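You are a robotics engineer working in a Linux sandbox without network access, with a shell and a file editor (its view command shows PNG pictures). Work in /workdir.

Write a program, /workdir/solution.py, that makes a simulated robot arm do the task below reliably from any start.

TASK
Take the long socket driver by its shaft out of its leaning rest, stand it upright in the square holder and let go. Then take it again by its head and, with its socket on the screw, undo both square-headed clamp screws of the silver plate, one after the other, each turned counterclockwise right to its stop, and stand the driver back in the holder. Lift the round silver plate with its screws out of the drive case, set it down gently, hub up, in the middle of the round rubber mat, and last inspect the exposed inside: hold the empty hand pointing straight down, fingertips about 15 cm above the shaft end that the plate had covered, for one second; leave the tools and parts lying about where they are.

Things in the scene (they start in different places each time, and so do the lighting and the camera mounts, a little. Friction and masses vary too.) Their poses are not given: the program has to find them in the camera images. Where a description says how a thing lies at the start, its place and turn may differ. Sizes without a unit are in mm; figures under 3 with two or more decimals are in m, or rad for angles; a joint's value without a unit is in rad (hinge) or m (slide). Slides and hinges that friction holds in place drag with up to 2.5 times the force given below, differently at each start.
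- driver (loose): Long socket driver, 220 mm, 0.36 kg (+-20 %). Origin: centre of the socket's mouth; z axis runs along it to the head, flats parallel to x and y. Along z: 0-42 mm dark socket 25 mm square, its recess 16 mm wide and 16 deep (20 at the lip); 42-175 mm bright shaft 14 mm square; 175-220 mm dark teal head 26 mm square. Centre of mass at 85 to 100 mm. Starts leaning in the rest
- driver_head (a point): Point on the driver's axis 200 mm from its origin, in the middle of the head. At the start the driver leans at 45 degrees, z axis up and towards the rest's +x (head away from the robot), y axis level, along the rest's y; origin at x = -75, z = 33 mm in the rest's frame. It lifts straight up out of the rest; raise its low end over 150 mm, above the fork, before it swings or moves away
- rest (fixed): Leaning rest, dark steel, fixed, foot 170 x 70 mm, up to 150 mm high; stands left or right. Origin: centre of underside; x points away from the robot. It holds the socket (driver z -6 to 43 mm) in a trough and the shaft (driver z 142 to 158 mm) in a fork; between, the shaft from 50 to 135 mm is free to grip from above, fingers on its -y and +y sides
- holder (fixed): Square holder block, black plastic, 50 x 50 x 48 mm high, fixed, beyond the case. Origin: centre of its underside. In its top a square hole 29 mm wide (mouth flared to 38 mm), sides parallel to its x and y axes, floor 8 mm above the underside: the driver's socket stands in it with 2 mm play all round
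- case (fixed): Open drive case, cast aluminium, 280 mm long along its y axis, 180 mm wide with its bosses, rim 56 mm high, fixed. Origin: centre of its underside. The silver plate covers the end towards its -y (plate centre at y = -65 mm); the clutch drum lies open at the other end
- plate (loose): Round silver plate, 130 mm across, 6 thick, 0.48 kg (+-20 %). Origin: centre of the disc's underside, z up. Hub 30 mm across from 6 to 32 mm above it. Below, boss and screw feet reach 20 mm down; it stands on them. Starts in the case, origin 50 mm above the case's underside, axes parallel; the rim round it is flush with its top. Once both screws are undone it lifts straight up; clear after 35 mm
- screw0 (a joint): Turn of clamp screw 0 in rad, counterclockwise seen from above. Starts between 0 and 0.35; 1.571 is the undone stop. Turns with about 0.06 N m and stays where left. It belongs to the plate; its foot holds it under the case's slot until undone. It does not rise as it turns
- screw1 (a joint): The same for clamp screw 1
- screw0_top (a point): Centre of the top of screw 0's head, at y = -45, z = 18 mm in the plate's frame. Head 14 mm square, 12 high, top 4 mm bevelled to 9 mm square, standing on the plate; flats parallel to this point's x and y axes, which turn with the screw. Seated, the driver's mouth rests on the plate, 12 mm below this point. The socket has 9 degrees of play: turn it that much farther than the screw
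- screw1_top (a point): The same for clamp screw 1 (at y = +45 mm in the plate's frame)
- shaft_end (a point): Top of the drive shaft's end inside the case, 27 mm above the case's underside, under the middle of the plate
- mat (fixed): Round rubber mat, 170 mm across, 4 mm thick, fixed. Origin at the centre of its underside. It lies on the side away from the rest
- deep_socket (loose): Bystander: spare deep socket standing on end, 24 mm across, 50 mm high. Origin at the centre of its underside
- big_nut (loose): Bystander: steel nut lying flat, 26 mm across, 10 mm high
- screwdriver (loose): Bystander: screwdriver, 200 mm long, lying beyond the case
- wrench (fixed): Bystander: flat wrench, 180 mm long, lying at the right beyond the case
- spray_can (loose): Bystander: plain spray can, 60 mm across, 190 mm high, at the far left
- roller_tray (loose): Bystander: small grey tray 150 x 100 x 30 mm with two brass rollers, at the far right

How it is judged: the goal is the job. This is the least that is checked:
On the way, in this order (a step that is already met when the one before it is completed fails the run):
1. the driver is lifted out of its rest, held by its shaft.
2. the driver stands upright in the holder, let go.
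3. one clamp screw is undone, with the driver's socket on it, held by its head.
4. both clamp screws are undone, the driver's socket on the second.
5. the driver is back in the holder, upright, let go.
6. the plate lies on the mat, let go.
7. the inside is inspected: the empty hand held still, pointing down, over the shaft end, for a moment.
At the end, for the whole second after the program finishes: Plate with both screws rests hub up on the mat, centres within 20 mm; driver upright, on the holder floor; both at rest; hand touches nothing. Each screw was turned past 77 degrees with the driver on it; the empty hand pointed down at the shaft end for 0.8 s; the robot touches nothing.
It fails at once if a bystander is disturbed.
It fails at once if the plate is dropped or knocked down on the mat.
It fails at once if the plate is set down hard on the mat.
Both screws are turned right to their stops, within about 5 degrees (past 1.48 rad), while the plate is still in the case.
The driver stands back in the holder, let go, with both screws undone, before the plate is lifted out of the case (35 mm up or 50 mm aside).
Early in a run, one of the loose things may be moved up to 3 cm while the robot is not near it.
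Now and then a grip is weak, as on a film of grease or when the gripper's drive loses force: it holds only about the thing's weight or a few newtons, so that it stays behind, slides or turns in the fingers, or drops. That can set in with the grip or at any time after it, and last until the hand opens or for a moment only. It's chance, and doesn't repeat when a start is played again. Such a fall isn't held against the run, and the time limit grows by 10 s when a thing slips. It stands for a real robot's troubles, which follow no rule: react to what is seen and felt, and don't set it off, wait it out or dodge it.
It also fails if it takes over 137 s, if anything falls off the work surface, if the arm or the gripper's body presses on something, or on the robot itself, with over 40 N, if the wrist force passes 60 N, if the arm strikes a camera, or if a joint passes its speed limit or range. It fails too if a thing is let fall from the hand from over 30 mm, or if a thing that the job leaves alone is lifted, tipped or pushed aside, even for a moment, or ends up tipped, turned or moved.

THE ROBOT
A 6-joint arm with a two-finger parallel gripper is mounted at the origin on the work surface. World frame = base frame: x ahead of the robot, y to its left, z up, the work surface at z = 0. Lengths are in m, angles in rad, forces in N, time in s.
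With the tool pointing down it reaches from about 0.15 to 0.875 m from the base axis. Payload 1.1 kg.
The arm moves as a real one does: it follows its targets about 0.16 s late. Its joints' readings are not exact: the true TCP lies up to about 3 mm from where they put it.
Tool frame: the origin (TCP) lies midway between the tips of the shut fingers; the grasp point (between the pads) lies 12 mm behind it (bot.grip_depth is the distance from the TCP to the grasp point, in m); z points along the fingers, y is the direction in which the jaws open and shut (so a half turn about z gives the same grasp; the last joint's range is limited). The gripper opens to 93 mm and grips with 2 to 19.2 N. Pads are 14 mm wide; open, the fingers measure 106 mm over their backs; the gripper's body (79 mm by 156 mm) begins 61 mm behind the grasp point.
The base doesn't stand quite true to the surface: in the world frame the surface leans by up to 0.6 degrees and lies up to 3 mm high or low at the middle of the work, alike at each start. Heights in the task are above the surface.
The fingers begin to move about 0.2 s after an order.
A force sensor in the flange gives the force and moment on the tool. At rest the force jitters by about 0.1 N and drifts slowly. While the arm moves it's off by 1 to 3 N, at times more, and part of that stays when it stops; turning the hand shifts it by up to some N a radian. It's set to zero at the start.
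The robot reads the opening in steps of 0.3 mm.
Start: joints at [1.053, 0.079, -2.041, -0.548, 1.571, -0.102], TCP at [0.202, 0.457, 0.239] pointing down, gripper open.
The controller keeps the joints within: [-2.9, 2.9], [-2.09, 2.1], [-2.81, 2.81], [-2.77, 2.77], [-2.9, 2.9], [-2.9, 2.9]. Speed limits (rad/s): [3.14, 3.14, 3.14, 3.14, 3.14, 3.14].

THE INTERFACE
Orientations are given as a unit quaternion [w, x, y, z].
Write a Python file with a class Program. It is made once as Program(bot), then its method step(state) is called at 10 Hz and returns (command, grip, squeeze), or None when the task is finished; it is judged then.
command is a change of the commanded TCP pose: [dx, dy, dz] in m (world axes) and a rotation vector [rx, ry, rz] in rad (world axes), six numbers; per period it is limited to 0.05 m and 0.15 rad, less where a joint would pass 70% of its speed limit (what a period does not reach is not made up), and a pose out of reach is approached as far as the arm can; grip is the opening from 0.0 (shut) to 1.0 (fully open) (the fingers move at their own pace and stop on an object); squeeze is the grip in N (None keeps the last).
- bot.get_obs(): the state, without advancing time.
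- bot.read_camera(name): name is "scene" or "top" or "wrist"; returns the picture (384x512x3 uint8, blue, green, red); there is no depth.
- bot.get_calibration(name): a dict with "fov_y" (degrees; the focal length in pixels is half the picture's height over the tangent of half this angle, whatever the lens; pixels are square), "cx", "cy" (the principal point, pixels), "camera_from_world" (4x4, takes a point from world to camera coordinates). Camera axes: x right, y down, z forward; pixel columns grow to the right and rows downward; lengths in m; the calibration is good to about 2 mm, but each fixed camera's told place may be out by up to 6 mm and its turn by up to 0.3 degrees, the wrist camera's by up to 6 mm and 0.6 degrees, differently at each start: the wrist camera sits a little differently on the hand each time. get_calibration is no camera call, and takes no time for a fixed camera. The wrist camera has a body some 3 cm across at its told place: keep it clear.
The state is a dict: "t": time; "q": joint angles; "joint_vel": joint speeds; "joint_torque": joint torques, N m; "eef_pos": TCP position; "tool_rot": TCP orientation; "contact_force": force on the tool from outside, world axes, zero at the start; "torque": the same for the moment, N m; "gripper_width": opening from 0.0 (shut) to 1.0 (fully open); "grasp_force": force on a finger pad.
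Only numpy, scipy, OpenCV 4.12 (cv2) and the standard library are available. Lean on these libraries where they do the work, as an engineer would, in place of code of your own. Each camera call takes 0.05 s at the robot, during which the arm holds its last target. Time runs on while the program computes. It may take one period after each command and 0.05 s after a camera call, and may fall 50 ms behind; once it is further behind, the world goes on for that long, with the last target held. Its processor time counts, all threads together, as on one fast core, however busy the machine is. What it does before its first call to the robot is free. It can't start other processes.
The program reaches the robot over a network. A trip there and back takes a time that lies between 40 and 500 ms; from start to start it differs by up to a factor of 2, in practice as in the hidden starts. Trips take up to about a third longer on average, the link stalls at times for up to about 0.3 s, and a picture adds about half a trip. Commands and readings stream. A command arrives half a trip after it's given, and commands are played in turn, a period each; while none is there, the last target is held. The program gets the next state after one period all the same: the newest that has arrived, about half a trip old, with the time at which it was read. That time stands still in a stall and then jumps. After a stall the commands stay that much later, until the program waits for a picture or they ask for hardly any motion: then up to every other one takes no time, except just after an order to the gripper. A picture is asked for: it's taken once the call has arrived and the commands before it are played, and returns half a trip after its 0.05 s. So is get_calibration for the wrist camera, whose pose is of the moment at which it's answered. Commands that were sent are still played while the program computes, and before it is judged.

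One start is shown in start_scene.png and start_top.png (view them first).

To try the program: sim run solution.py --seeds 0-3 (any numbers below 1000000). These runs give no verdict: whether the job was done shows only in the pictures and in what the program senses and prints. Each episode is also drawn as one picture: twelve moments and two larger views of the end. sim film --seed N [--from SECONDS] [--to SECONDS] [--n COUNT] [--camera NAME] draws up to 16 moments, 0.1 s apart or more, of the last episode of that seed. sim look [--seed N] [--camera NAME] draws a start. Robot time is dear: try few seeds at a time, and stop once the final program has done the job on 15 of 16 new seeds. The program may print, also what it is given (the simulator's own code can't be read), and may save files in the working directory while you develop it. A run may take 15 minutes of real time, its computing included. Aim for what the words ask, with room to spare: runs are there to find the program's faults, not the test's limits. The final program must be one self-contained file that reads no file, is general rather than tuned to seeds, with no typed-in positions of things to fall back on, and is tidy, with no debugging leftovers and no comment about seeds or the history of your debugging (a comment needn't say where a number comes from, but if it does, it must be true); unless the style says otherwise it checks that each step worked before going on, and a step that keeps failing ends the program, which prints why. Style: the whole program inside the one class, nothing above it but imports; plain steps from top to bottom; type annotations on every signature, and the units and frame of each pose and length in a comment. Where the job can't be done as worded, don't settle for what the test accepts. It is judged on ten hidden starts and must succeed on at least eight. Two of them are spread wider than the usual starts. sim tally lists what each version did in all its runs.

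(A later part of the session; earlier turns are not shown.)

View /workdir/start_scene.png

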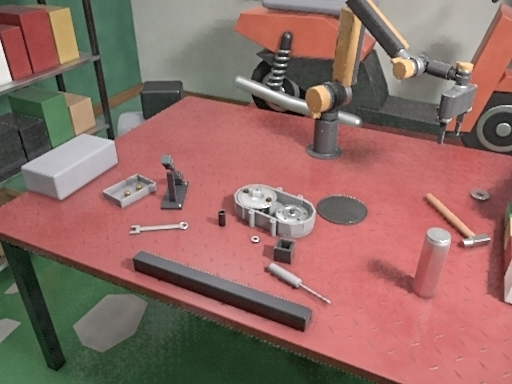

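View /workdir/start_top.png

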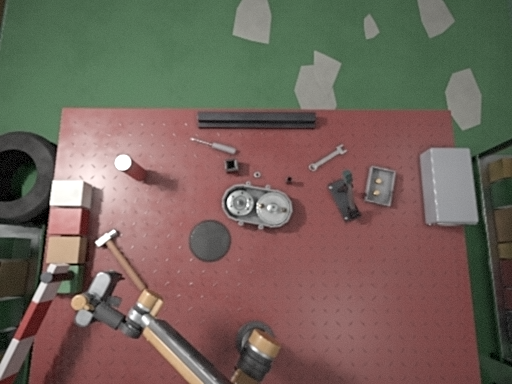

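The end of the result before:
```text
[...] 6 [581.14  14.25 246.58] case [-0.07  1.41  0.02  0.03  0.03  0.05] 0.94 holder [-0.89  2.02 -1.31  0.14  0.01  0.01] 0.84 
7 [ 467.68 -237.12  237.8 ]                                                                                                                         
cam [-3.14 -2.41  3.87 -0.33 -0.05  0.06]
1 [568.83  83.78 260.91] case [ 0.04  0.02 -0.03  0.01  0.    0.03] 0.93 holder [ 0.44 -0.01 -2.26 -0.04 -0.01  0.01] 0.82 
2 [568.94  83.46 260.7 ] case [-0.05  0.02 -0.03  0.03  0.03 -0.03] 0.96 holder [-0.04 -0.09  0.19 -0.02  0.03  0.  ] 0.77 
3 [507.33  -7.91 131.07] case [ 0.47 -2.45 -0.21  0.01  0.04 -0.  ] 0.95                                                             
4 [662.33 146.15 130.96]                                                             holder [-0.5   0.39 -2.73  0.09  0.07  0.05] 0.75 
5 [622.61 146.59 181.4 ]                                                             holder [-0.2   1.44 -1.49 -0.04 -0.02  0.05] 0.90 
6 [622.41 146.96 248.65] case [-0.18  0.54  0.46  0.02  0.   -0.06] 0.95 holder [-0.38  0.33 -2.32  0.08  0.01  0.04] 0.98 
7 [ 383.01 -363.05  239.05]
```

```bash
cd /workdir; cat > solution.py <<'E'
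import itertools
from collections.abc import Callable, Generator, Sequence
from types import SimpleNamespace
from typing import Any

import cv2
import numpy as np
from scipy.optimize import least_squares
from scipy.spatial.transform import Rotation


class Program:
    Steps = Generator[np.ndarray, None, Any]
    View = SimpleNamespace

    OPENING = 0.093
    SQUEEZE = 19.2
    TRIES = 4

    def __init__(self, bot: Any) -> None:
        self.bot = bot
        self.build_models()
        self.pose: dict[str, np.ndarray] = {}
        self.state = bot.get_obs()
        self.target = self.tool()
        self.gap = self.OPENING
        self.in_hand = np.eye(4)
        self.plan = self.job()

    def step(self, state: dict) -> tuple[np.ndarray, float, float] | None:
        self.state = state
        try:
            return next(self.plan), self.gap / self.OPENING, self.SQUEEZE
        except StopIteration:
            return None
        except RuntimeError as reason:
            print(f"Stopped: {reason}")
            return None

    # ------------------------------------------------------------------ the job

    def job(self) -> Steps:
        self.survey()
        yield from self.calibrate()
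        yield from self.take_shaft()
        yield from self.stand_in_holder()
        yield from self.take_head()
        for index in (1, 0):
            yield from self.undo(index)
        yield from self.stand_in_holder()
        yield from self.check_standing()
        yield from self.take_plate()
        yield from self.set_down_plate()
        yield from self.inspect()

    def survey(self) -> None:
        self.lens = {name: self.bot.get_calibration(name) for name in ("top", "scene", "wrist")}
        self.state = self.bot.get_obs()
        self.pose["camera"] = np.linalg.inv(self.lens["wrist"]["camera_from_world"] @ self.tool())
        self.survey_fixed([self.picture("top"), self.picture("scene")])

    def survey_fixed(self, views: Sequence[View]) -> None:
        top = views[0]
        plate_in_case = self.frame(0, -0.065, 0.050)
        driver_in_rest = self.frame(-0.075, 0, 0.033, ry=np.pi / 4)

        poses = self.candidates(top, 0.056, 0.055, range(-180, 180, 6))
        edges = np.concatenate([self.edges["rim"], self.carry(plate_in_case, self.edges["plate"])])
        case = self.pick("case", poses, sum(self.agreement(view, edges, poses) for view in views))
        self.pose["plate"] = case @ plate_in_case

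        poses = self.off_case(self.candidates(top, 0.004, 0.065, [0]), 0.13)
        mat = self.pick("mat", poses, sum(self.agreement(view, self.edges["mat"], poses) for view in views))

        poses = self.off_case(self.candidates(top, 0.048, 0.015, range(-45, 45, 10)), 0.09)
        poses = poses[(poses[:, 0, 3] > case[0, 3] + 0.05) & (np.abs(poses[:, 1, 3] - case[1, 3]) < 0.25)]
        edges = np.concatenate([self.square(25, 48), self.square(16, 44)])
        self.pick("holder", poses, sum(self.agreement(view, edges, poses) for view in views))

        poses = self.off_case(self.candidates(top, 0.006, 0.012, range(-75, 76, 5)), 0.10)
        poses = poses[(poses[:, 1, 3] - case[1, 3]) * (mat[1, 3] - case[1, 3]) < 0]
        edges = np.concatenate([self.edges["rest"], self.carry(driver_in_rest, self.edges["driver"][::4])])
        scores = sum(self.agreement(view, edges, poses) + self.teal(view, poses @ driver_in_rest) for view in views)
        self.pose["driver"] = self.pick("rest", poses, scores) @ driver_in_rest

    def calibrate(self) -> Steps:
        x, y, _ = 0.7 * self.pose["case"][:3, 3] + 0.3 * self.pose["holder"][:3, 3]
        views = []
        yield from self.move(self.shifted(self.target, z=0.03))
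        for turn in (1.4, -1.4):
            yield from self.move(self.hand(x, y, 0.26, np.arctan2(y, x) + turn))
            views.append((yield from self.look()))
        self.calibrate_from(views)

    def calibrate_from(self, views: Sequence[View]) -> None:
        told = self.pose["camera"]
        shifts = self.grid((0.009, 0.009, 0.009, 0, 0, 0), (0.001,) * 6)
        scores = sum(self.agreement(view, self.edges["fingers"], view.tool @ shifts) for view in views)
        self.pose["camera"] = np.linalg.inv(shifts[np.argmax(scores)]) @ told
        self.search(views, "case", (0.026, 0.026, 0.004, 0, 0, 0.1), (0.002, 0.002, 0.004, 1, 1, 0.016), 1.5)
        support = self.fit(views, {"camera": (0.004,) * 3 + (0.008,) * 3, "fingers": (0,) * 6,
                                   "case": (0.01, 0.01, 0.003, 0.006, 0.006, 0.05)}, {"camera": told})
        if support["case"] < 0.6 or support["fingers"] < 0.6:
            raise RuntimeError("the wrist camera could not be calibrated on the case and the fingers")
        self.pose["plate"] = self.pose["case"] @ self.frame(0, -0.065, 0.050)
        for name in ("holder", "mat", "rest"):
            self.pose[name] = self.on_surface(self.pose[name])
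        self.pose["driver"] = self.pose["rest"] @ self.frame(-0.075, 0, 0.033, ry=np.pi / 4)
        self.search(views, "holder", (0.024, 0.024, 0, 0, 0, 0.35), (0.001, 0.001, 1, 1, 1, 0.05))
        if self.fit(views, {"holder": (0.005, 0.005, 0.0005, 0.002, 0.002, 0.1)})["holder"] < 0.5:
            raise RuntimeError("the holder was not found")
        self.screw_turn = []
        for index in (0, 1):
            turns = np.linspace(0, 0.35, 15)
            poses = np.array([self.screw(index, turn) for turn in turns])
            scores = sum(self.agreement(view, self.edges["screw"], poses, 0.5) for view in views)
            self.screw_turn.append(float(np.clip(turns[np.argmax(scores)], 0.07, 0.28)))

    def take_shaft(self) -> Steps:
        rest = self.pose["rest"]
        yield from self.move(self.hand(*rest[:2, 3], 0.24, self.yaw(rest), 0.14))
        view = yield from self.look()
        self.find_leaning(view)
        grasp = self.pose["driver"] @ self.frame(z=0.098) @ self.frame(ry=-np.pi / 4 - 0.14) @ self.frame(rx=np.pi) \
            @ self.frame(z=self.bot.grip_depth)
        self.gap = 0.05
        yield from self.move(grasp @ self.frame(z=-0.04))
        yield from self.move(grasp, 0.1)
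        yield from self.close("driver", 0.014)
        yield from self.move(self.shifted(self.target, z=0.03), 0.08)
        yield from self.move(self.shifted(self.target, z=0.125), 0.25)

    def find_leaning(self, view: View) -> float:
        rest = self.pose["rest"]
        self.search([view], "driver", (0.024, 0.024, 0, 0, 0, 0.16), (0.002, 0.002, 1, 1, 1, 0.016), 2.0, rest)
        self.search([view], "driver", (0.004, 0.002, 0.002, 0, 0, 0.02), (0.0007, 0.0005, 0.001, 1, 1, 0.007), 1.0, rest)
        self.pose["driver"] = self.pose["driver"]
        return self.fit([view], {"driver": (0.002, 0.002, 0.002, 0.015, 0.005, 0.015)})["driver"]

    def stand_in_holder(self) -> Steps:
        x, y = self.pose["holder"][:2, 3]
        quarter = self.quarter_turn(self.pose["holder"] @ np.linalg.inv(self.in_hand), np.arctan2(y, x))
        seat = lambda: self.pose["holder"] @ self.frame(z=0.008, rz=quarter)
        height = max(self.carried()[2, 3], 0.11)
        yield from self.carry_to(self.shifted(self.carried(), z=height - self.carried()[2, 3]))
        yield from self.carry_to(self.shifted(seat(), z=0.10))
        yield from self.align("holder", seat, 0.052)
        yield from self.lower(seat())
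        self.pose["driver"] = seat()
        yield from self.release(0.06)
        yield from self.move(self.target @ self.frame(z=-0.06))

    def check_standing(self) -> Steps:
        x, y = self.pose["holder"][:2, 3]
        yaw = self.yaw(self.pose["holder"]) + self.quarter_turn(self.pose["holder"], np.arctan2(y, x))
        self.gap = self.OPENING
        if self.target[2, 3] < 0.24:
            yield from self.move(self.hand(*self.target[:2, 3], 0.265, yaw))
        yield from self.move(self.hand(x, y, 0.265, yaw))
        view = yield from self.look()
        self.find_standing(view)

    def find_standing(self, view: View) -> float:
        self.search([view], "driver", (0.005, 0.005, 0, 0, 0, 0.18), (0.0005, 0.0005, 1, 1, 1, 0.03))
        return self.fit([view], {"driver": (0.002, 0.002, 0.0007, 0.005, 0.005, 0.1)})["driver"]

    def take_head(self) -> Steps:
        yield from self.check_standing()
        driver = self.pose["driver"]
        quarter = self.quarter_turn(driver, self.yaw(self.target))
        grasp = driver @ self.frame(z=0.196 - self.bot.grip_depth, rz=quarter) @ self.frame(rx=np.pi)
        self.pose["driver"] = driver @ self.frame(rz=quarter)
        self.gap = 0.05
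        yield from self.move(grasp, 0.12)
        yield from self.close("driver", 0.026)
        yield from self.move(self.shifted(self.target, z=0.10), 0.15)

    def undo(self, index: int) -> Steps:
        x, y = self.screw(index, 0)[:2, 3]
        start = self.screw_turn[index]
        quarter = self.quarter_turn(self.screw(index, start), np.arctan2(y, x) - np.pi / 4)
        seat = lambda: self.screw(index, start + quarter) @ self.frame(z=-0.012)
        yield from self.carry_to(self.shifted(seat(), z=0.045))
        yield from self.align("plate", seat, 0.022)
        yield from self.lower(seat())
        origin = self.carried()
        yield from self.carry_to(origin @ self.frame(rz=np.pi / 2 - start), turn=0.8)
        yield from self.carry_to(origin @ self.frame(rz=np.pi / 2 - start + 0.3), turn=0.15)
        yield from self.settle()
        yield from self.carry_to(origin @ self.frame(rz=np.pi / 2 - start + 0.02))
        yield from self.move(self.shifted(self.target, z=0.045), 0.1)

    def take_plate(self) -> Steps:
        plate = self.pose["plate"]
        yaw = self.yaw(plate) + np.pi / 2
        self.gap = 0.06
        yield from self.move(self.hand(*plate[:2, 3], 0.265, yaw))
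        yield from self.move(self.hand(*plate[:2, 3], 0.12, yaw))
        view = yield from self.look()
        self.find_target(view, "plate")
        grasp = self.hand(*(self.pose["plate"] @ self.frame(z=0.013))[:3, 3], yaw)
        yield from self.move(grasp, 0.1)
        yield from self.close("plate", 0.030)
        yield from self.move(self.shifted(self.target, z=0.03), 0.05)
        yield from self.move(self.shifted(self.target, z=0.04), 0.1)

    def set_down_plate(self) -> Steps:
        seat = self.pose["mat"].copy()
        seat[:3, :3] = self.pose["plate"][:3, :3]
        seat = seat @ self.frame(z=0.024)
        yield from self.carry_to(self.shifted(seat, z=0.095))
        view = yield from self.look()
        yield from self.carry_to(self.shifted(seat, z=0.012))
        yield from self.settle()
        yield from self.lower(seat)
        yield from self.release(0.06)
        yield from self.move(self.shifted(self.target, z=0.14))
        view = yield from self.look()

    def inspect(self) -> Steps:
        end = self.pose["case"] @ self.frame(0, -0.065, 0.027)
        self.gap = self.OPENING
        yield from self.move(self.hand(*end[:2, 3], end[2, 3] + 0.15, self.yaw(self.target)))
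        yield from self.look()
        yield from self.wait(12)

    # ------------------------------------------------------------------ handling

    def close(self, name: str, width: float) -> Steps:
        self.gap = 0.0
        yield from self.wait(6)
        yield from self.settle()
        self.width = width
        self.in_hand = np.linalg.inv(self.tool()) @ self.pose[name]
        self.in_hand[1, 3] = 0.0

    def release(self, gap: float) -> Steps:
        self.gap = gap
        yield from self.wait(6)

    def carried(self) -> np.ndarray:
        return self.target @ self.in_hand

    def carry_to(self, goal: np.ndarray, speed: float = 0.25, turn: float = 1.0) -> Steps:
        yield from self.move(goal @ np.linalg.inv(self.in_hand), speed, turn, self.in_hand)

    def align(self, name: str, seat: Callable[[], np.ndarray], height: float) -> Steps:
        yield from self.carry_to(self.shifted(seat(), z=height), 0.15)
        for _ in range(3):
            view = yield from self.look()
            self.find_held(view)
            self.find_target(view, name)
            error = np.linalg.norm((self.carried() - seat())[:2, 3])
            yield from self.carry_to(self.shifted(seat(), z=height), 0.05)
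            if error < 0.003:
                return

    def find_held(self, view: View) -> float:
        self.pose["driver"] = view.tool @ self.in_hand
        pads = view.tool @ self.frame(z=-self.bot.grip_depth)
        self.search([view], "driver", (0.004, 0, 0.004, 0, 0.06, 0), (0.0005, 1, 0.0005, 1, 0.004, 1), 1.0, pads)
        support = self.fit([view], {"driver": (0.003, 0.002, 0.002, 0.01, 0.02, 0.01)})["driver"]
        self.in_hand = np.linalg.inv(view.tool) @ self.pose["driver"]
        return support

    def find_target(self, view: View, name: str) -> float:
        self.search([view], name, (0.006, 0.006, 0, 0, 0, 0.03), (0.0005, 0.0005, 1, 1, 1, 0.015))
        return self.fit([view], {name: (0.003, 0.003, 0.0005, 0.001, 0.001, 0.02)})[name]

    def lower(self, seat: np.ndarray) -> Steps:
        free = self.state["contact_force"][2]
        yield from self.carry_to(self.shifted(seat, z=0.004), 0.03)
        for _ in range(30):
            if self.state["contact_force"][2] - free > 3:
                break
            yield self.command(self.shifted(self.target, z=-0.0004))
        yield from self.settle()

    # ------------------------------------------------------------------ motion

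    def tool(self) -> np.ndarray:
        pose = self.frame(*self.state["eef_pos"])
        pose[:3, :3] = Rotation.from_quat(self.state["tool_rot"], scalar_first=True).as_matrix()
        return pose

    def command(self, pose: np.ndarray) -> np.ndarray:
        turn = Rotation.from_matrix(pose[:3, :3] @ self.target[:3, :3].T).as_rotvec()
        change = np.r_[pose[:3, 3] - self.target[:3, 3], turn]
        self.target = pose
        return change

    def move(self, goal: np.ndarray, speed: float = 0.4, turn: float = 1.35, centre: np.ndarray = np.eye(4)) -> Steps:
        start, end = self.target @ centre, goal @ centre
        shift = end[:3, 3] - start[:3, 3]
        swing = Rotation.from_matrix(start[:3, :3].T @ end[:3, :3]).as_rotvec()
        cruise = max(np.linalg.norm(shift) / speed, np.linalg.norm(swing) / turn)
        if cruise < 0.002:
            return
        ramp = np.hanning(int(np.clip(2 + 10 * np.sqrt(cruise / 4), 3, 7)) + 1)[1:-1]
        profile = np.convolve(np.ones(int(np.ceil(10 * cruise))), ramp)
        for share in np.cumsum(profile) / profile.sum():
            pose = self.shifted(start @ self.frame(0, 0, 0, *share * swing), *share * shift)
            yield self.command(pose @ np.linalg.inv(centre))

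    def wait(self, periods: int) -> Steps:
        for _ in range(periods):
            yield np.zeros(6)

    def settle(self) -> Steps:
        yield from self.wait(2)
        self.bot.get_calibration("wrist")
        self.state = self.bot.get_obs()

    def look(self) -> Steps:
        for _ in range(self.TRIES):
            yield from self.wait(3)
            view = self.picture("wrist")
            if np.abs(self.state["joint_vel"]).max() < 0.02:
                break
        self.target = view.tool
        return view

    # ------------------------------------------------------------------ poses

    @staticmethod
    def frame(x: float = 0.0, y: float = 0.0, z: float = 0.0,
              rx: float = 0.0, ry: float = 0.0, rz: float = 0.0) -> np.ndarray:
        pose = np.eye(4)
        pose[:3, :3] = cv2.Rodrigues(np.array([rx, ry, rz], float))[0]
        pose[:3, 3] = x, y, z
        return pose

    @staticmethod
    def frames(offsets: np.ndarray) -> np.ndarray:
        poses = np.tile(np.eye(4), (len(offsets), 1, 1))
        poses[:, :3, :3] = Rotation.from_rotvec(offsets[:, 3:]).as_matrix()
        poses[:, :3, 3] = offsets[:, :3]
        return poses

    def grid(self, span: Sequence[float], step: Sequence[float]) -> np.ndarray:
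        axes = [np.linspace(-half, half, 2 * round(half / size) + 1) for half, size in zip(span, step)]
        return self.frames(np.stack(np.meshgrid(*axes), -1).reshape(-1, 6))

    def shifted(self, pose: np.ndarray, x: float = 0.0, y: float = 0.0, z: float = 0.0) -> np.ndarray:
        return self.frame(x, y, z) @ pose

    def hand(self, x: float, y: float, z: float, yaw: float, tilt: float = 0.0) -> np.ndarray:
        return self.frame(x, y, z, rz=yaw) @ self.frame(ry=-tilt) @ self.frame(rx=np.pi)

    @staticmethod
    def yaw(pose: np.ndarray) -> float:
        return float(np.arctan2(pose[1, 0], pose[0, 0]))

    def quarter_turn(self, pose: np.ndarray, heading: float) -> float:
        return np.pi / 2 * round((heading - self.yaw(pose)) / (np.pi / 2))

    @staticmethod
    def carry(pose: np.ndarray, points: np.ndarray) -> np.ndarray:
        return points @ pose[:3, :3].T + pose[:3, 3]

    def on_surface(self, pose: np.ndarray) -> np.ndarray:
        relative = np.linalg.inv(self.pose["case"]) @ pose
        return self.pose["case"] @ self.frame(*relative[:2, 3], rz=self.yaw(relative))

    def screw(self, index: int, turn: float) -> np.ndarray:
        return self.pose["plate"] @ self.frame(0, (-0.045, 0.045)[index], 0.018, rz=turn)

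    # ------------------------------------------------------------------ edge models

    @staticmethod
    def line(corners: Sequence[Sequence[float]], spacing: float = 3.0) -> np.ndarray:
        samples = []
        for start, end in itertools.pairwise(np.array(corners, float)):
            length = np.linalg.norm(end - start)
            count = max(2, round(length / spacing))
            points = start + np.outer((np.arange(count) + 1) / (count + 1), end - start)
            samples.append(np.stack([points, points + 0.2 * (end - start) / length], 1))
        return np.concatenate(samples) / 1000

    @staticmethod
    def circle(x: float, y: float, z: float, radius: float, count: int) -> np.ndarray:
        angle = np.linspace(0, 2 * np.pi, count, endpoint=False)[:, None] + [0, 0.02]
        return np.stack([x + radius * np.cos(angle), y + radius * np.sin(angle), z + 0 * angle], -1) / 1000

    def square(self, half: float, z: float, spacing: float = 3.0) -> np.ndarray:
        return self.line([(half * a, half * b, z) for a, b in ((1, 1), (-1, 1), (-1, -1), (1, -1), (1, 1))], spacing)

    def prism(self, half: float, low: float, high: float, spacing: float = 3.0) -> np.ndarray:
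        sides = [self.line([(a, b, low), (a, b, high)], spacing) for a in (-half, half) for b in (-half, half)]
        return np.concatenate([self.square(half, low), self.square(half, high), *sides])

    def build_models(self) -> None:
        arc = np.radians(np.arange(0, 181, 30))
        ends = [self.line([(75.3 * np.cos(a), end * (66 + 75.3 * np.sin(a)), 56) for a in arc], 12) for end in (-1, 1)]
        walls = [self.line([(x, -60, 56), (x, 60, 56)], 12) for x in (-73.1, -66.4, 66.4, 73.1)]
        bosses = [self.circle(x, y, 56.3, radius, 10) for x in (-80.7, 80.7) for y in (49.6, -30) for radius in (3, 8.8)]
        holes = [self.circle(39.8 * np.cos(a), 67.3 + 39.8 * np.sin(a), 46.4, 4.3, 10) for a in np.arange(6) * np.pi / 3]
        drum = [self.circle(0, 67.3, 46.4, radius, 20) for radius in (29, 50)]
        plate = [self.circle(0, 0, 6, 64.1, 40), self.circle(0, 0, 6, 53.3, 30), self.circle(0, 0, 32.4, 3.9, 20),
                 self.circle(0, -45, 6.8, 11.3, 20), self.circle(0, 45, 6.8, 11.3, 20)]
        fingers = [self.line(corners, spacing) for side in (-1, 1) for corners, spacing in (
            ([(6, side * 46.2, -0.7), (-5.8, side * 46.2, -0.7), (-5.8, side * 46.2, -44.1)], 1.5),
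            ([(-5.8, side * 46.7, -44.1), (-5.8, side * 49.2, -44.1)], 0.6),
            ([(8.2, side * 51.5, -2), (7.9, side * 53.7, -38)], 2))]
        self.solids = {"driver": [(12.5, 0, 42), (7, 42, 175), (13, 175, 220)], "holder": [(25, 0, 48)]}
        self.edges = {
            "case": np.concatenate(bosses + holes + walls + [self.carry(self.frame(0, -0.065, 0.050), part) for part in plate]),
            "rim": np.concatenate(ends + walls[::3] + bosses[1::2] + drum),
            "plate": np.concatenate(plate),
            "screw": np.concatenate([self.square(4.5, 0, 1.5), self.square(7, -4, 1.5), self.square(7, -11, 3)]),
            "holder": np.concatenate([self.prism(25, 0, 48, 6), self.square(18.3, 48)]),
            "mat": self.circle(0, 0, 4, 85, 60),
            "driver": np.concatenate([self.prism(*box, spacing) for box, spacing in zip(self.solids["driver"], (3, 5, 3))]),
            "rest": self.line([(85, 35, 6), (-85, 35, 6), (-85, -35, 6), (85, -35, 6), (85, 35, 6)], 8),
            "fingers": np.concatenate(fingers)}

    # ------------------------------------------------------------------ vision

    def picture(self, name: str) -> View:
        image = self.bot.read_camera(name)
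        self.state = self.bot.get_obs()
        return self.view(name, image)

    def view(self, name: str, image: np.ndarray) -> View:
        colour = cv2.GaussianBlur(image.astype(np.float32), (0, 0), 0.6)
        du, dv = (cv2.Sobel(colour, cv2.CV_32F, *order, scale=1 / 8) for order in ((1, 0), (0, 1)))
        uu, vv, uv = (cv2.transform(a * b, np.ones((1, 3))) for a, b in ((du, du), (dv, dv), (du, dv)))
        lens = self.lens[name]
        return self.View(
            name=name, colour=colour, grain=np.dstack([uu - vv, 2 * uv]) / (uu + vv + 60)[..., None],
            redness=(colour[..., 2] - colour[..., 1]) / (colour[..., 2] + colour[..., 1] + 20),
            focal=image.shape[0] / 2 / np.tan(np.radians(lens["fov_y"]) / 2), centre=np.array([lens["cx"], lens["cy"]]),
            tool=self.tool(), gap=self.state["gripper_width"] * self.OPENING)

    def camera_from_world(self, view: View) -> np.ndarray:
        if view.name == "wrist":
            return np.linalg.inv(view.tool @ self.pose["camera"])
        return self.lens[view.name]["camera_from_world"]

    def project(self, view: View, pose: np.ndarray, points: np.ndarray) -> np.ndarray:
        seen = self.carry(self.camera_from_world(view) @ pose, points)
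        return view.centre + view.focal * seen[..., :2] / np.maximum(seen[..., 2:], 0.01)

    def placed(self, view: View, name: str) -> np.ndarray:
        return view.tool if name == "fingers" else self.pose[name]

    @staticmethod
    def sample(image: np.ndarray, pixels: np.ndarray) -> np.ndarray:
        return cv2.remap(image, pixels.astype(np.float32), None, cv2.INTER_LINEAR)

    def visible(self, view: View, name: str) -> np.ndarray:
        edges, pose = self.edges[name], self.placed(view, name)
        pixels = self.project(view, pose, edges[:, 0])
        keep = np.all((pixels > 4) & (pixels < [507, 335 if view.name == "wrist" else 379]), 1)
        boxes = [(self.pose[other], np.array([[-half, -half, low], [half, half, high]]) / 1000,
                  -0.0002 if other == name else 0.001)
                 for other in self.solids for half, low, high in self.solids[other]]
        for side, (half, back, low, high) in itertools.product(
                (-1, 1), ((0.008, 0.007, -0.045, 0.0), (0.010, 0.018, -0.080, -0.038))):
            inner, outer = side * (view.gap / 2 + 0.001), side * (view.gap / 2 + back)
            boxes.append((view.tool, np.sort([[-half, inner, low], [half, outer, high]], 0), 0.0015))
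        for base, (low, high), grow in boxes if name != "fingers" else []:
            eye = np.linalg.inv(self.camera_from_world(view) @ base)[:3, 3]
            rays = self.carry(np.linalg.inv(base) @ pose, edges[:, 0]) - eye + 1e-12
            crossings = np.stack([(low - grow - eye) / rays, (high + grow - eye) / rays])
            enter, leave = crossings.min(0).max(1), crossings.max(0).min(1)
            keep &= (enter > leave) | (enter > 1) | (leave < 0)
        return edges[keep]

    def agreement(self, view: View, edges: np.ndarray, poses: np.ndarray, blur: float = 1.0) -> np.ndarray:
        if len(edges) < 10 or len(poses) == 0:
            return np.zeros(len(poses))
        grain = cv2.GaussianBlur(view.grain, (0, 0), blur)
        edges = np.insert(edges[::len(edges) // 130 + 1], 3, 1, axis=2).astype(np.float32)
        lens = np.array([[view.focal, 0, view.centre[0], 0], [0, view.focal, view.centre[1], 0], [0, 0, 1, 0]])
        projections = (lens @ self.camera_from_world(view) @ poses).astype(np.float32)
        scores = []
        for part in np.array_split(projections, len(poses) // 1000 + 1):
            ends = [(part.reshape(-1, 4) @ edges[:, end].T).reshape(len(part), 3, -1) for end in (0, 1)]
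            (u, v), (next_u, next_v) = ((end[:, 0] / end[:, 2], end[:, 1] / end[:, 2]) for end in ends)
            du, dv = next_u - u, next_v - v
            seen = cv2.remap(grain, u, v, cv2.INTER_LINEAR)
            fits = (seen[..., 0] * (dv * dv - du * du) - seen[..., 1] * 2 * du * dv) / (du * du + dv * dv + 1e-9)
            scores.append(fits.mean(1))
        return np.concatenate(scores)

    def teal(self, view: View, drivers: np.ndarray) -> np.ndarray:
        shade = cv2.dilate(cv2.GaussianBlur(-view.redness, (0, 0), 1.5), np.ones((3, 3)))
        u, v = self.project(view, np.eye(4), (drivers @ [0, 0, 0.2, 1])[:, :3]).T.round().astype(int)
        return np.clip(4 * shade[v.clip(0, 383), u.clip(0, 511)], -0.2, 0.2)

    def candidates(self, view: View, height: float, radius: float, yaws: Sequence[float]) -> np.ndarray:
        cell = 0.006
        xs, ys = np.meshgrid(np.arange(0.1, 0.95, cell), np.arange(-0.7, 0.7, cell))
        points = np.stack([xs, ys, np.full_like(xs, height)], -1)
        grey = np.abs(self.sample(view.redness, self.project(view, np.eye(4), points))) < 0.1
        grey = cv2.morphologyEx(grey.astype(np.uint8), cv2.MORPH_CLOSE, np.ones((3, 3)))
        inside = cv2.distanceTransform(grey, cv2.DIST_L2, 5) * cell > radius
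        inside &= (xs > 0.2) & (np.hypot(xs, ys) < 0.85) & (np.abs(ys) < 0.6)
        offsets = [(x, y, 0, 0, 0, yaw) for x, y, _ in points[inside].tolist() for yaw in np.radians(yaws).tolist()]
        return self.frames(np.reshape(offsets, (-1, 6)))

    def off_case(self, poses: np.ndarray, distance: float) -> np.ndarray:
        x, y, _ = self.carry(np.linalg.inv(self.pose["case"]), poses[:, :3, 3]).T
        return poses[np.hypot(x, y - y.clip(-0.066, 0.066)) > distance]

    def pick(self, name: str, poses: np.ndarray, scores: np.ndarray) -> np.ndarray:
        if len(poses) == 0 or scores.max() < 0.3:
            raise RuntimeError(f"the {name} was not found in the fixed cameras' pictures")
        self.pose[name] = poses[np.argmax(scores)]
        return self.pose[name]

    def search(self, views: Sequence[View], name: str, span: Sequence[float], step: Sequence[float],
               blur: float = 1.0, pivot: np.ndarray | None = None) -> float:
        pivot = self.pose[name] if pivot is None else pivot
        poses = pivot @ self.grid(span, step) @ (np.linalg.inv(pivot) @ self.pose[name])
        scores = sum(self.agreement(view, self.visible(view, name), poses, blur) for view in views)
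        self.pose[name] = poses[np.argmax(scores)]
        return scores.max() / len(views)

    def match(self, view: View, name: str, reach: float) -> tuple[np.ndarray, np.ndarray, np.ndarray, np.ndarray]:
        edges = self.visible(view, name)
        if len(edges) == 0:
            return np.zeros((0, 3)), np.zeros((0, 2)), np.zeros((0, 2)), np.zeros(0)
        pixels = self.project(view, self.placed(view, name), edges)
        along = pixels[:, 1] - pixels[:, 0]
        normal = along[:, ::-1] * [1, -1] / (np.linalg.norm(along, axis=1, keepdims=True) + 1e-12)
        offsets = np.arange(-reach - 1, reach + 1.01, 0.5)
        profile = self.sample(view.colour, pixels[:, :1] + offsets[:, None] * normal[:, None])
        slope = np.linalg.norm(profile[:, 2:] - profile[:, :-2], axis=2)
        before, here, after, offsets = slope[:, :-2], slope[:, 1:-1], slope[:, 2:], offsets[2:-2]
        merit = np.sqrt(here) * ((here >= before) & (here > after) & (here > 7)) * np.exp(-(offsets / reach) ** 2)
        best = np.arange(len(edges)), merit.argmax(1)
        found = merit[best] > 0
        shift = offsets[best[1]] + 0.25 * (before - after)[best] / np.minimum((before - 2 * here + after)[best], -1e-6)
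        weight = found * np.sqrt(np.minimum(here[best] / 25, 1))
        return edges[:, 0], pixels[:, 0] + (found * shift)[:, None] * normal, normal, weight

    def fit(self, views: Sequence[View], slack: dict[str, Sequence[float]],
            expected: dict[str, np.ndarray] | None = None) -> dict[str, float]:
        free = [name for name in slack if any(slack[name])]
        start = {name: self.pose[name] for name in free} | (expected or {})
        sigma = np.array([slack[name] for name in free])
        sightings = [(view, name) for name in slack if name in self.edges for view in views]

        def misfit(values: np.ndarray, matches: list) -> np.ndarray:
            for name, offset in zip(free, values.reshape(-1, 6) * sigma):
                self.pose[name] = start[name] @ self.frame(*offset)
            errors = np.concatenate([
                weight * ((self.project(view, self.placed(view, name), points) - pixels) * normal).sum(1)
                for (view, name), (points, pixels, normal, weight) in zip(sightings, matches)])
            return np.r_[errors / (1 + (errors / 0.5) ** 2) ** 0.35, values]

        values = np.zeros(sigma.size)
        for reach in (4.0, 3.0, 2.5, 2.0):
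            matches = [self.match(view, name, reach) for view, name in sightings]
            values = least_squares(misfit, values, args=(matches,), max_nfev=6).x
            misfit(values, matches)
        support = {}
        for name in slack.keys() & self.edges.keys():
            weights = np.concatenate([self.match(view, name, 1.5)[3] for view in views])
            support[name] = np.count_nonzero(weights) / max(len(weights), 30)
        return support
E
cat > devtail.py <<'E'

import pickle as _pk, time as _tm, traceback as _tb, inspect as _insp, os as _os
_Base=Program
def _vec(T): return np.round(np.r_[T[:3,3]*1e3,np.degrees(Rotation.from_matrix(T[:3,:3]).as_rotvec())],1).tolist()
class Program(_Base):
    def __init__(s,bot):
        s.L=[];s.V=[];s.E=[];s.stack=[];s.saved=False
        _Base.__init__(s,bot)
    def view(s,name,image):
        v=_Base.view(s,name,image)
        if s.V: s.V[-1].setdefault('after',dict(s.pose))
        s.V.append(dict(name=name,image=image,state=s.state,before=dict(s.pose),in_hand=s.in_hand.copy(),where='/'.join(s.stack),lens=s.lens));return v
    def fit(s,views,slack,*a,**k):
        r=_Base.fit(s,views,slack,*a,**k)
        s.V[-1]['after']=dict(s.pose);s.V[-1].setdefault('names',set()).update(r)
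        s.note('fit v%d'%(len(s.V)-1),{k:(round(v,2),_vec(s.pose[k]) if k in s.pose else '') for k,v in r.items()});return r
    def note(s,*a): s.E.append(('%.1f '%s.state['t'])+'  '*len(s.stack)+' '.join(map(str,a)))
    def save(s):
        _pk.dump(dict(L=s.L,V=s.V,E=s.E),open(s.fn,'wb'))
    def step(s,st):
        if not s.L: s.fn='d/r_%d.pkl'%(_tm.time_ns()//1000); print(s.fn)
        try: r=_Base.step(s,st)
        except Exception: print(_tb.format_exc()[-1500:]); r=None
        s.L.append((st,s.target.copy(),s.gap,'/'.join(s.stack)))
        if r is None or len(s.L)%150==0: s.save()
        return r
def _wrap(n,f):
    def g(s,*a,**k):
        quiet=n in('move','carry_to','settle','look','wait')
        if not quiet: s.note(n,*[x for x in a if isinstance(x,(str,int,float))])
        s.stack.append(n)
        try:
            r=yield from f(s,*a,**k)
            if not quiet and r is not None: s.note('->',r if not isinstance(r,np.ndarray) else '')
            return r
        except Exception as e:
            if not getattr(e,'seen',0): e.seen=1; s.note('!!',repr(e))
            raise
        finally: s.stack.pop()
    return g
for _n,_f in list(vars(_Base).items()):
    if _insp.isgeneratorfunction(_f) and _n!='job': setattr(Program,_n,_wrap(_n,_f))
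E
cat > tl.py <<'E'
import pickle,glob,sys,numpy as np,cv2,importlib,time
from scipy.spatial.transform import Rotation
from solution import Program
np.set_printoptions(precision=2,suppress=True,linewidth=220)
def vec(T): return np.r_[T[:3,3]*1e3,np.degrees(Rotation.from_matrix(T[:3,:3]).as_rotvec())]
class Bot:
    grip_depth=.0115
    def __init__(s,st): s.st=st
    def get_obs(s): return s.st
def load(k):
    fs=sorted(glob.glob('d/r_*.pkl'))
    f=fs[int(k)] if len(str(k))<5 else [f for f in fs if str(k) in f][0]
    return pickle.load(open(f,'rb'))
def mk(V,when='before'):
    p=Program(Bot(V['state']));p.lens=V['lens'];p.pose=dict(V.get(when,V['before']));p.in_hand=V['in_hand'].copy();v=p.view(V['name'],V['image']);v.image=V['image'];return p,v
def draw(p,v,names,s=2):
    o=cv2.resize(v.image,None,fx=s,fy=s,interpolation=cv2.INTER_CUBIC)
    for n in names:
        for u in p.project(v,p.placed(v,n),p.visible(v,n)[:,0]): cv2.circle(o,tuple(np.round(((u+.5)*s-.5)*16).astype(int)),10,(0,255,255),-1,cv2.LINE_AA,4)
    return o
def tile(I,c=3,f='d/m.png'):
    I=list(I)+[I[0]*0]*(-len(I)%c);cv2.imwrite(f,np.vstack([np.hstack(I[i:i+c]) for i in range(0,len(I),c)]))
def views(R,idx=None,s=1.33,c=3):
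    I=[]
    for i,V in enumerate(R['V']):
        if (idx is None and i>2) or (idx and i in idx):
            p,v=mk(V,'after');o=draw(p,v,V.get('names',[]),s);cv2.putText(o,f"{i} {V['state']['t']:.1f} {V['where']}",(4,16),0,.5,(255,255,255));I.append(o)
    tile(I,c)
def trace(R,a,b,k=1):
    for st,T,g,w in R['L'][::k]:
        if a<=st['t']<=b:
            r=Rotation.from_quat(st['tool_rot'],scalar_first=True).as_matrix()
            print(f"{st['t']:.2f}",st['eef_pos']*1e3,f"tz{T[2,3]*1e3:.1f} yaw{np.degrees(np.arctan2(r[1,0],r[0,0])):.1f}",'F',st['contact_force'],'M',st['torque']*100,f"w{st['gripper_width']*93:.1f} g{st['grasp_force']:.1f}",w[-40:])
if __name__=='__main__':
    R=load(sys.argv[2]);c=sys.argv[1]
    if c=='e':print('\n'.join(R['E']))
    if c=='v':views(R,[int(x) for x in sys.argv[3:]] or None)
    if c=='t':trace(R,*map(float,sys.argv[3:5]),*map(int,sys.argv[5:]))
E
cat > t5.py <<'E'
from tl import *
out=[]
for f in sorted(glob.glob('d/p[12]_*')):
    log,pics=pickle.load(open(f,'rb'))
    p=Program(Bot(pics[2][4]));p.lens={w[0]:w[2] for w in pics[:3]};p.pose['camera']=np.linalg.inv(p.lens['wrist']['camera_from_world']@p.tool())
    def V(w):
        p.state=w[3];v=p.view(w[0],w[1]);v.image=w[1];return v
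    op=p.pick
    def pick(n,poses,s):
        b=op(n,poses,s);far=np.linalg.norm(poses[:,:2,3]-b[:2,3],axis=1)>.04;print(n,vec(b)[[0,1,5]],s.max().round(2),s[far].max().round(2) if far.any() else None,end='|');return b
    p.pick=pick;t=time.process_time()
    p.survey_fixed([V(pics[0]),V(pics[1])]);print(time.process_time()-t)
    if 'p2' in f:
        t=time.process_time();p.calibrate_from([V(pics[3]),V(pics[4])]);print('   ',time.process_time()-t,vec(p.pose['case']),vec(p.pose['holder']),p.screw_turn)
        v=V(pics[5]);p.find_target(v,'plate');turns=np.linspace(-.1,.45,23)
        print('   close',[turns[p.agreement(v,p.edges['screw'],np.array([p.screw(i,t) for t in turns]),.5).argmax()].round(2) for i in(0,1)])
        v=V(pics[9]);t=time.process_time();print('   ',p.find_leaning(v),vec(p.pose['driver']),time.process_time()-t,np.degrees(np.arcsin(p.pose['driver'][2,:3])));out.append(draw(p,v,['driver'],3)[200:900,400:1000])
tile(out[1:],4)
E
OMP_NUM_THREADS=1 python3 t5.py
```

View /workdir/d/m.png

```text
case [478.  38. -12.] 0.76 0.29|mat [ 562. -256.    0.] 1.44 None|holder [652.  92.   5.] 0.89 0.23|rest [490. 374.   5.] 1.01 0.17|0.13912961700000004
case [532. -52.  12.] 0.66 0.26|mat [ 550. -358.    0.] 1.29 None|holder [706. -34.   5.] 0.72 0.16|rest [466. 188.   0.] 0.65 0.23|0.136113363
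case [448. -76. -12.] 0.65 0.37|mat [ 532. -364.    0.] 1.36 None|holder [604. -10.  15.] 0.78 0.19|rest [454. 224.  15.] 0.73 0.09|0.12291954500000002
case [514.  26.   0.] 0.81 0.32|mat [454. 350.   0.] 1.47 None|holder [694.  92.  15.] 1.04 None|rest [ 526. -358.   10.] 0.91 0.18|0.14408301099999998
case [436.  86.  -6.] 0.73 0.34|mat [ 466. -352.    0.] 1.46 None|holder [604. 104.   5.] 0.93 0.22|rest [448. 344.   0.] 0.73 0.1|0.1460564929999999
    0.28348187700000005 [439.66  95.5   -2.02   0.26   0.22  -6.66] [607.21 109.05  -2.61   0.26   0.2    1.73] [0.28, 0.07]
   close [np.float64(0.28), np.float64(0.05)]
    0.0 [345.85 331.77  30.44   4.29  45.11  -9.68] 0.009348216999999881 [-45.25   0.23  44.75]
case [490.  80.  -6.] 0.78 0.34|mat [406. 350.   0.] 1.4 None|holder [658. 140.  -5.] 0.66 0.22|rest [ 568. -202.  -20.] 0.84 0.12|0.12378771499999996
    0.31056901400000014 [484.79  83.2   -3.21   0.2    0.15  -4.05] [659.26 148.98  -3.74   0.19   0.09  -0.53] [0.07, 0.19999999999999998]
   close [np.float64(0.05), np.float64(0.15)]
    0.8843283582089553 [ 495.25 -171.53   28.63    7.63   44.78  -18.1 ] 0.04152017200000002 [-45.22   0.09  44.78]
case [472. 110. -12.] 0.72 0.35|mat [484. 380.   0.] 1.46 0.44|holder [646. 182.   5.] 0.87 0.24|rest [ 376. -340.    0.] 0.69 0.13|0.19897122300000025
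    0.27263272400000016 [482.41 112.31  -2.47   0.26   0.14  -8.31] [651.86 181.07  -3.1    0.26   0.14  -0.34] [0.19999999999999998, 0.175]
   close [np.float64(0.22), np.float64(0.2)]
    0.8059701492537313 [ 313.72 -346.78   25.81   -0.71   45.14    3.21] 0.03836857000000027 [-45.14   0.56  44.86]
case [466. -28.   6.] 0.8 0.33|mat [478. 290.   0.] 1.4 None|holder [640.  14.   5.] 0.81 0.35|rest [ 466. -238.  -10.] 0.78 0.26|0.1312289510000002
    0.26378079299999957 [464.6  -19.54  -1.63   0.2    0.13   7.66] [638.52  21.38  -2.47   0.21   0.14  -0.36] [0.175, 0.15]
   close [np.float64(0.2), np.float64(0.15)]
    0.835820895522388 [ 396.79 -216.21   29.64    3.49   45.3    -9.6 ] 0.03894722999999978 [-45.37  -0.47  44.62]
case [520.  56.   6.] 0.78 0.33|mat [598. 344.   0.] 1.54 None|holder [676. 152.  15.] 0.85 0.26|rest [ 376. -352.  -20.] 0.81 0.04|0.1525295670000002
    0.25787760299999984 [513.33  60.21  -2.66   0.25   0.19   7.38] [675.1  149.21  -2.82   0.24   0.19  11.55] [0.28, 0.07]
   close [np.float64(0.3), np.float64(0.02)]
    0.7574626865671642 [ 305.02 -334.8    29.9     7.73   44.75  -16.37] 0.03794715900000023 [-45.24   0.83  44.75]
```

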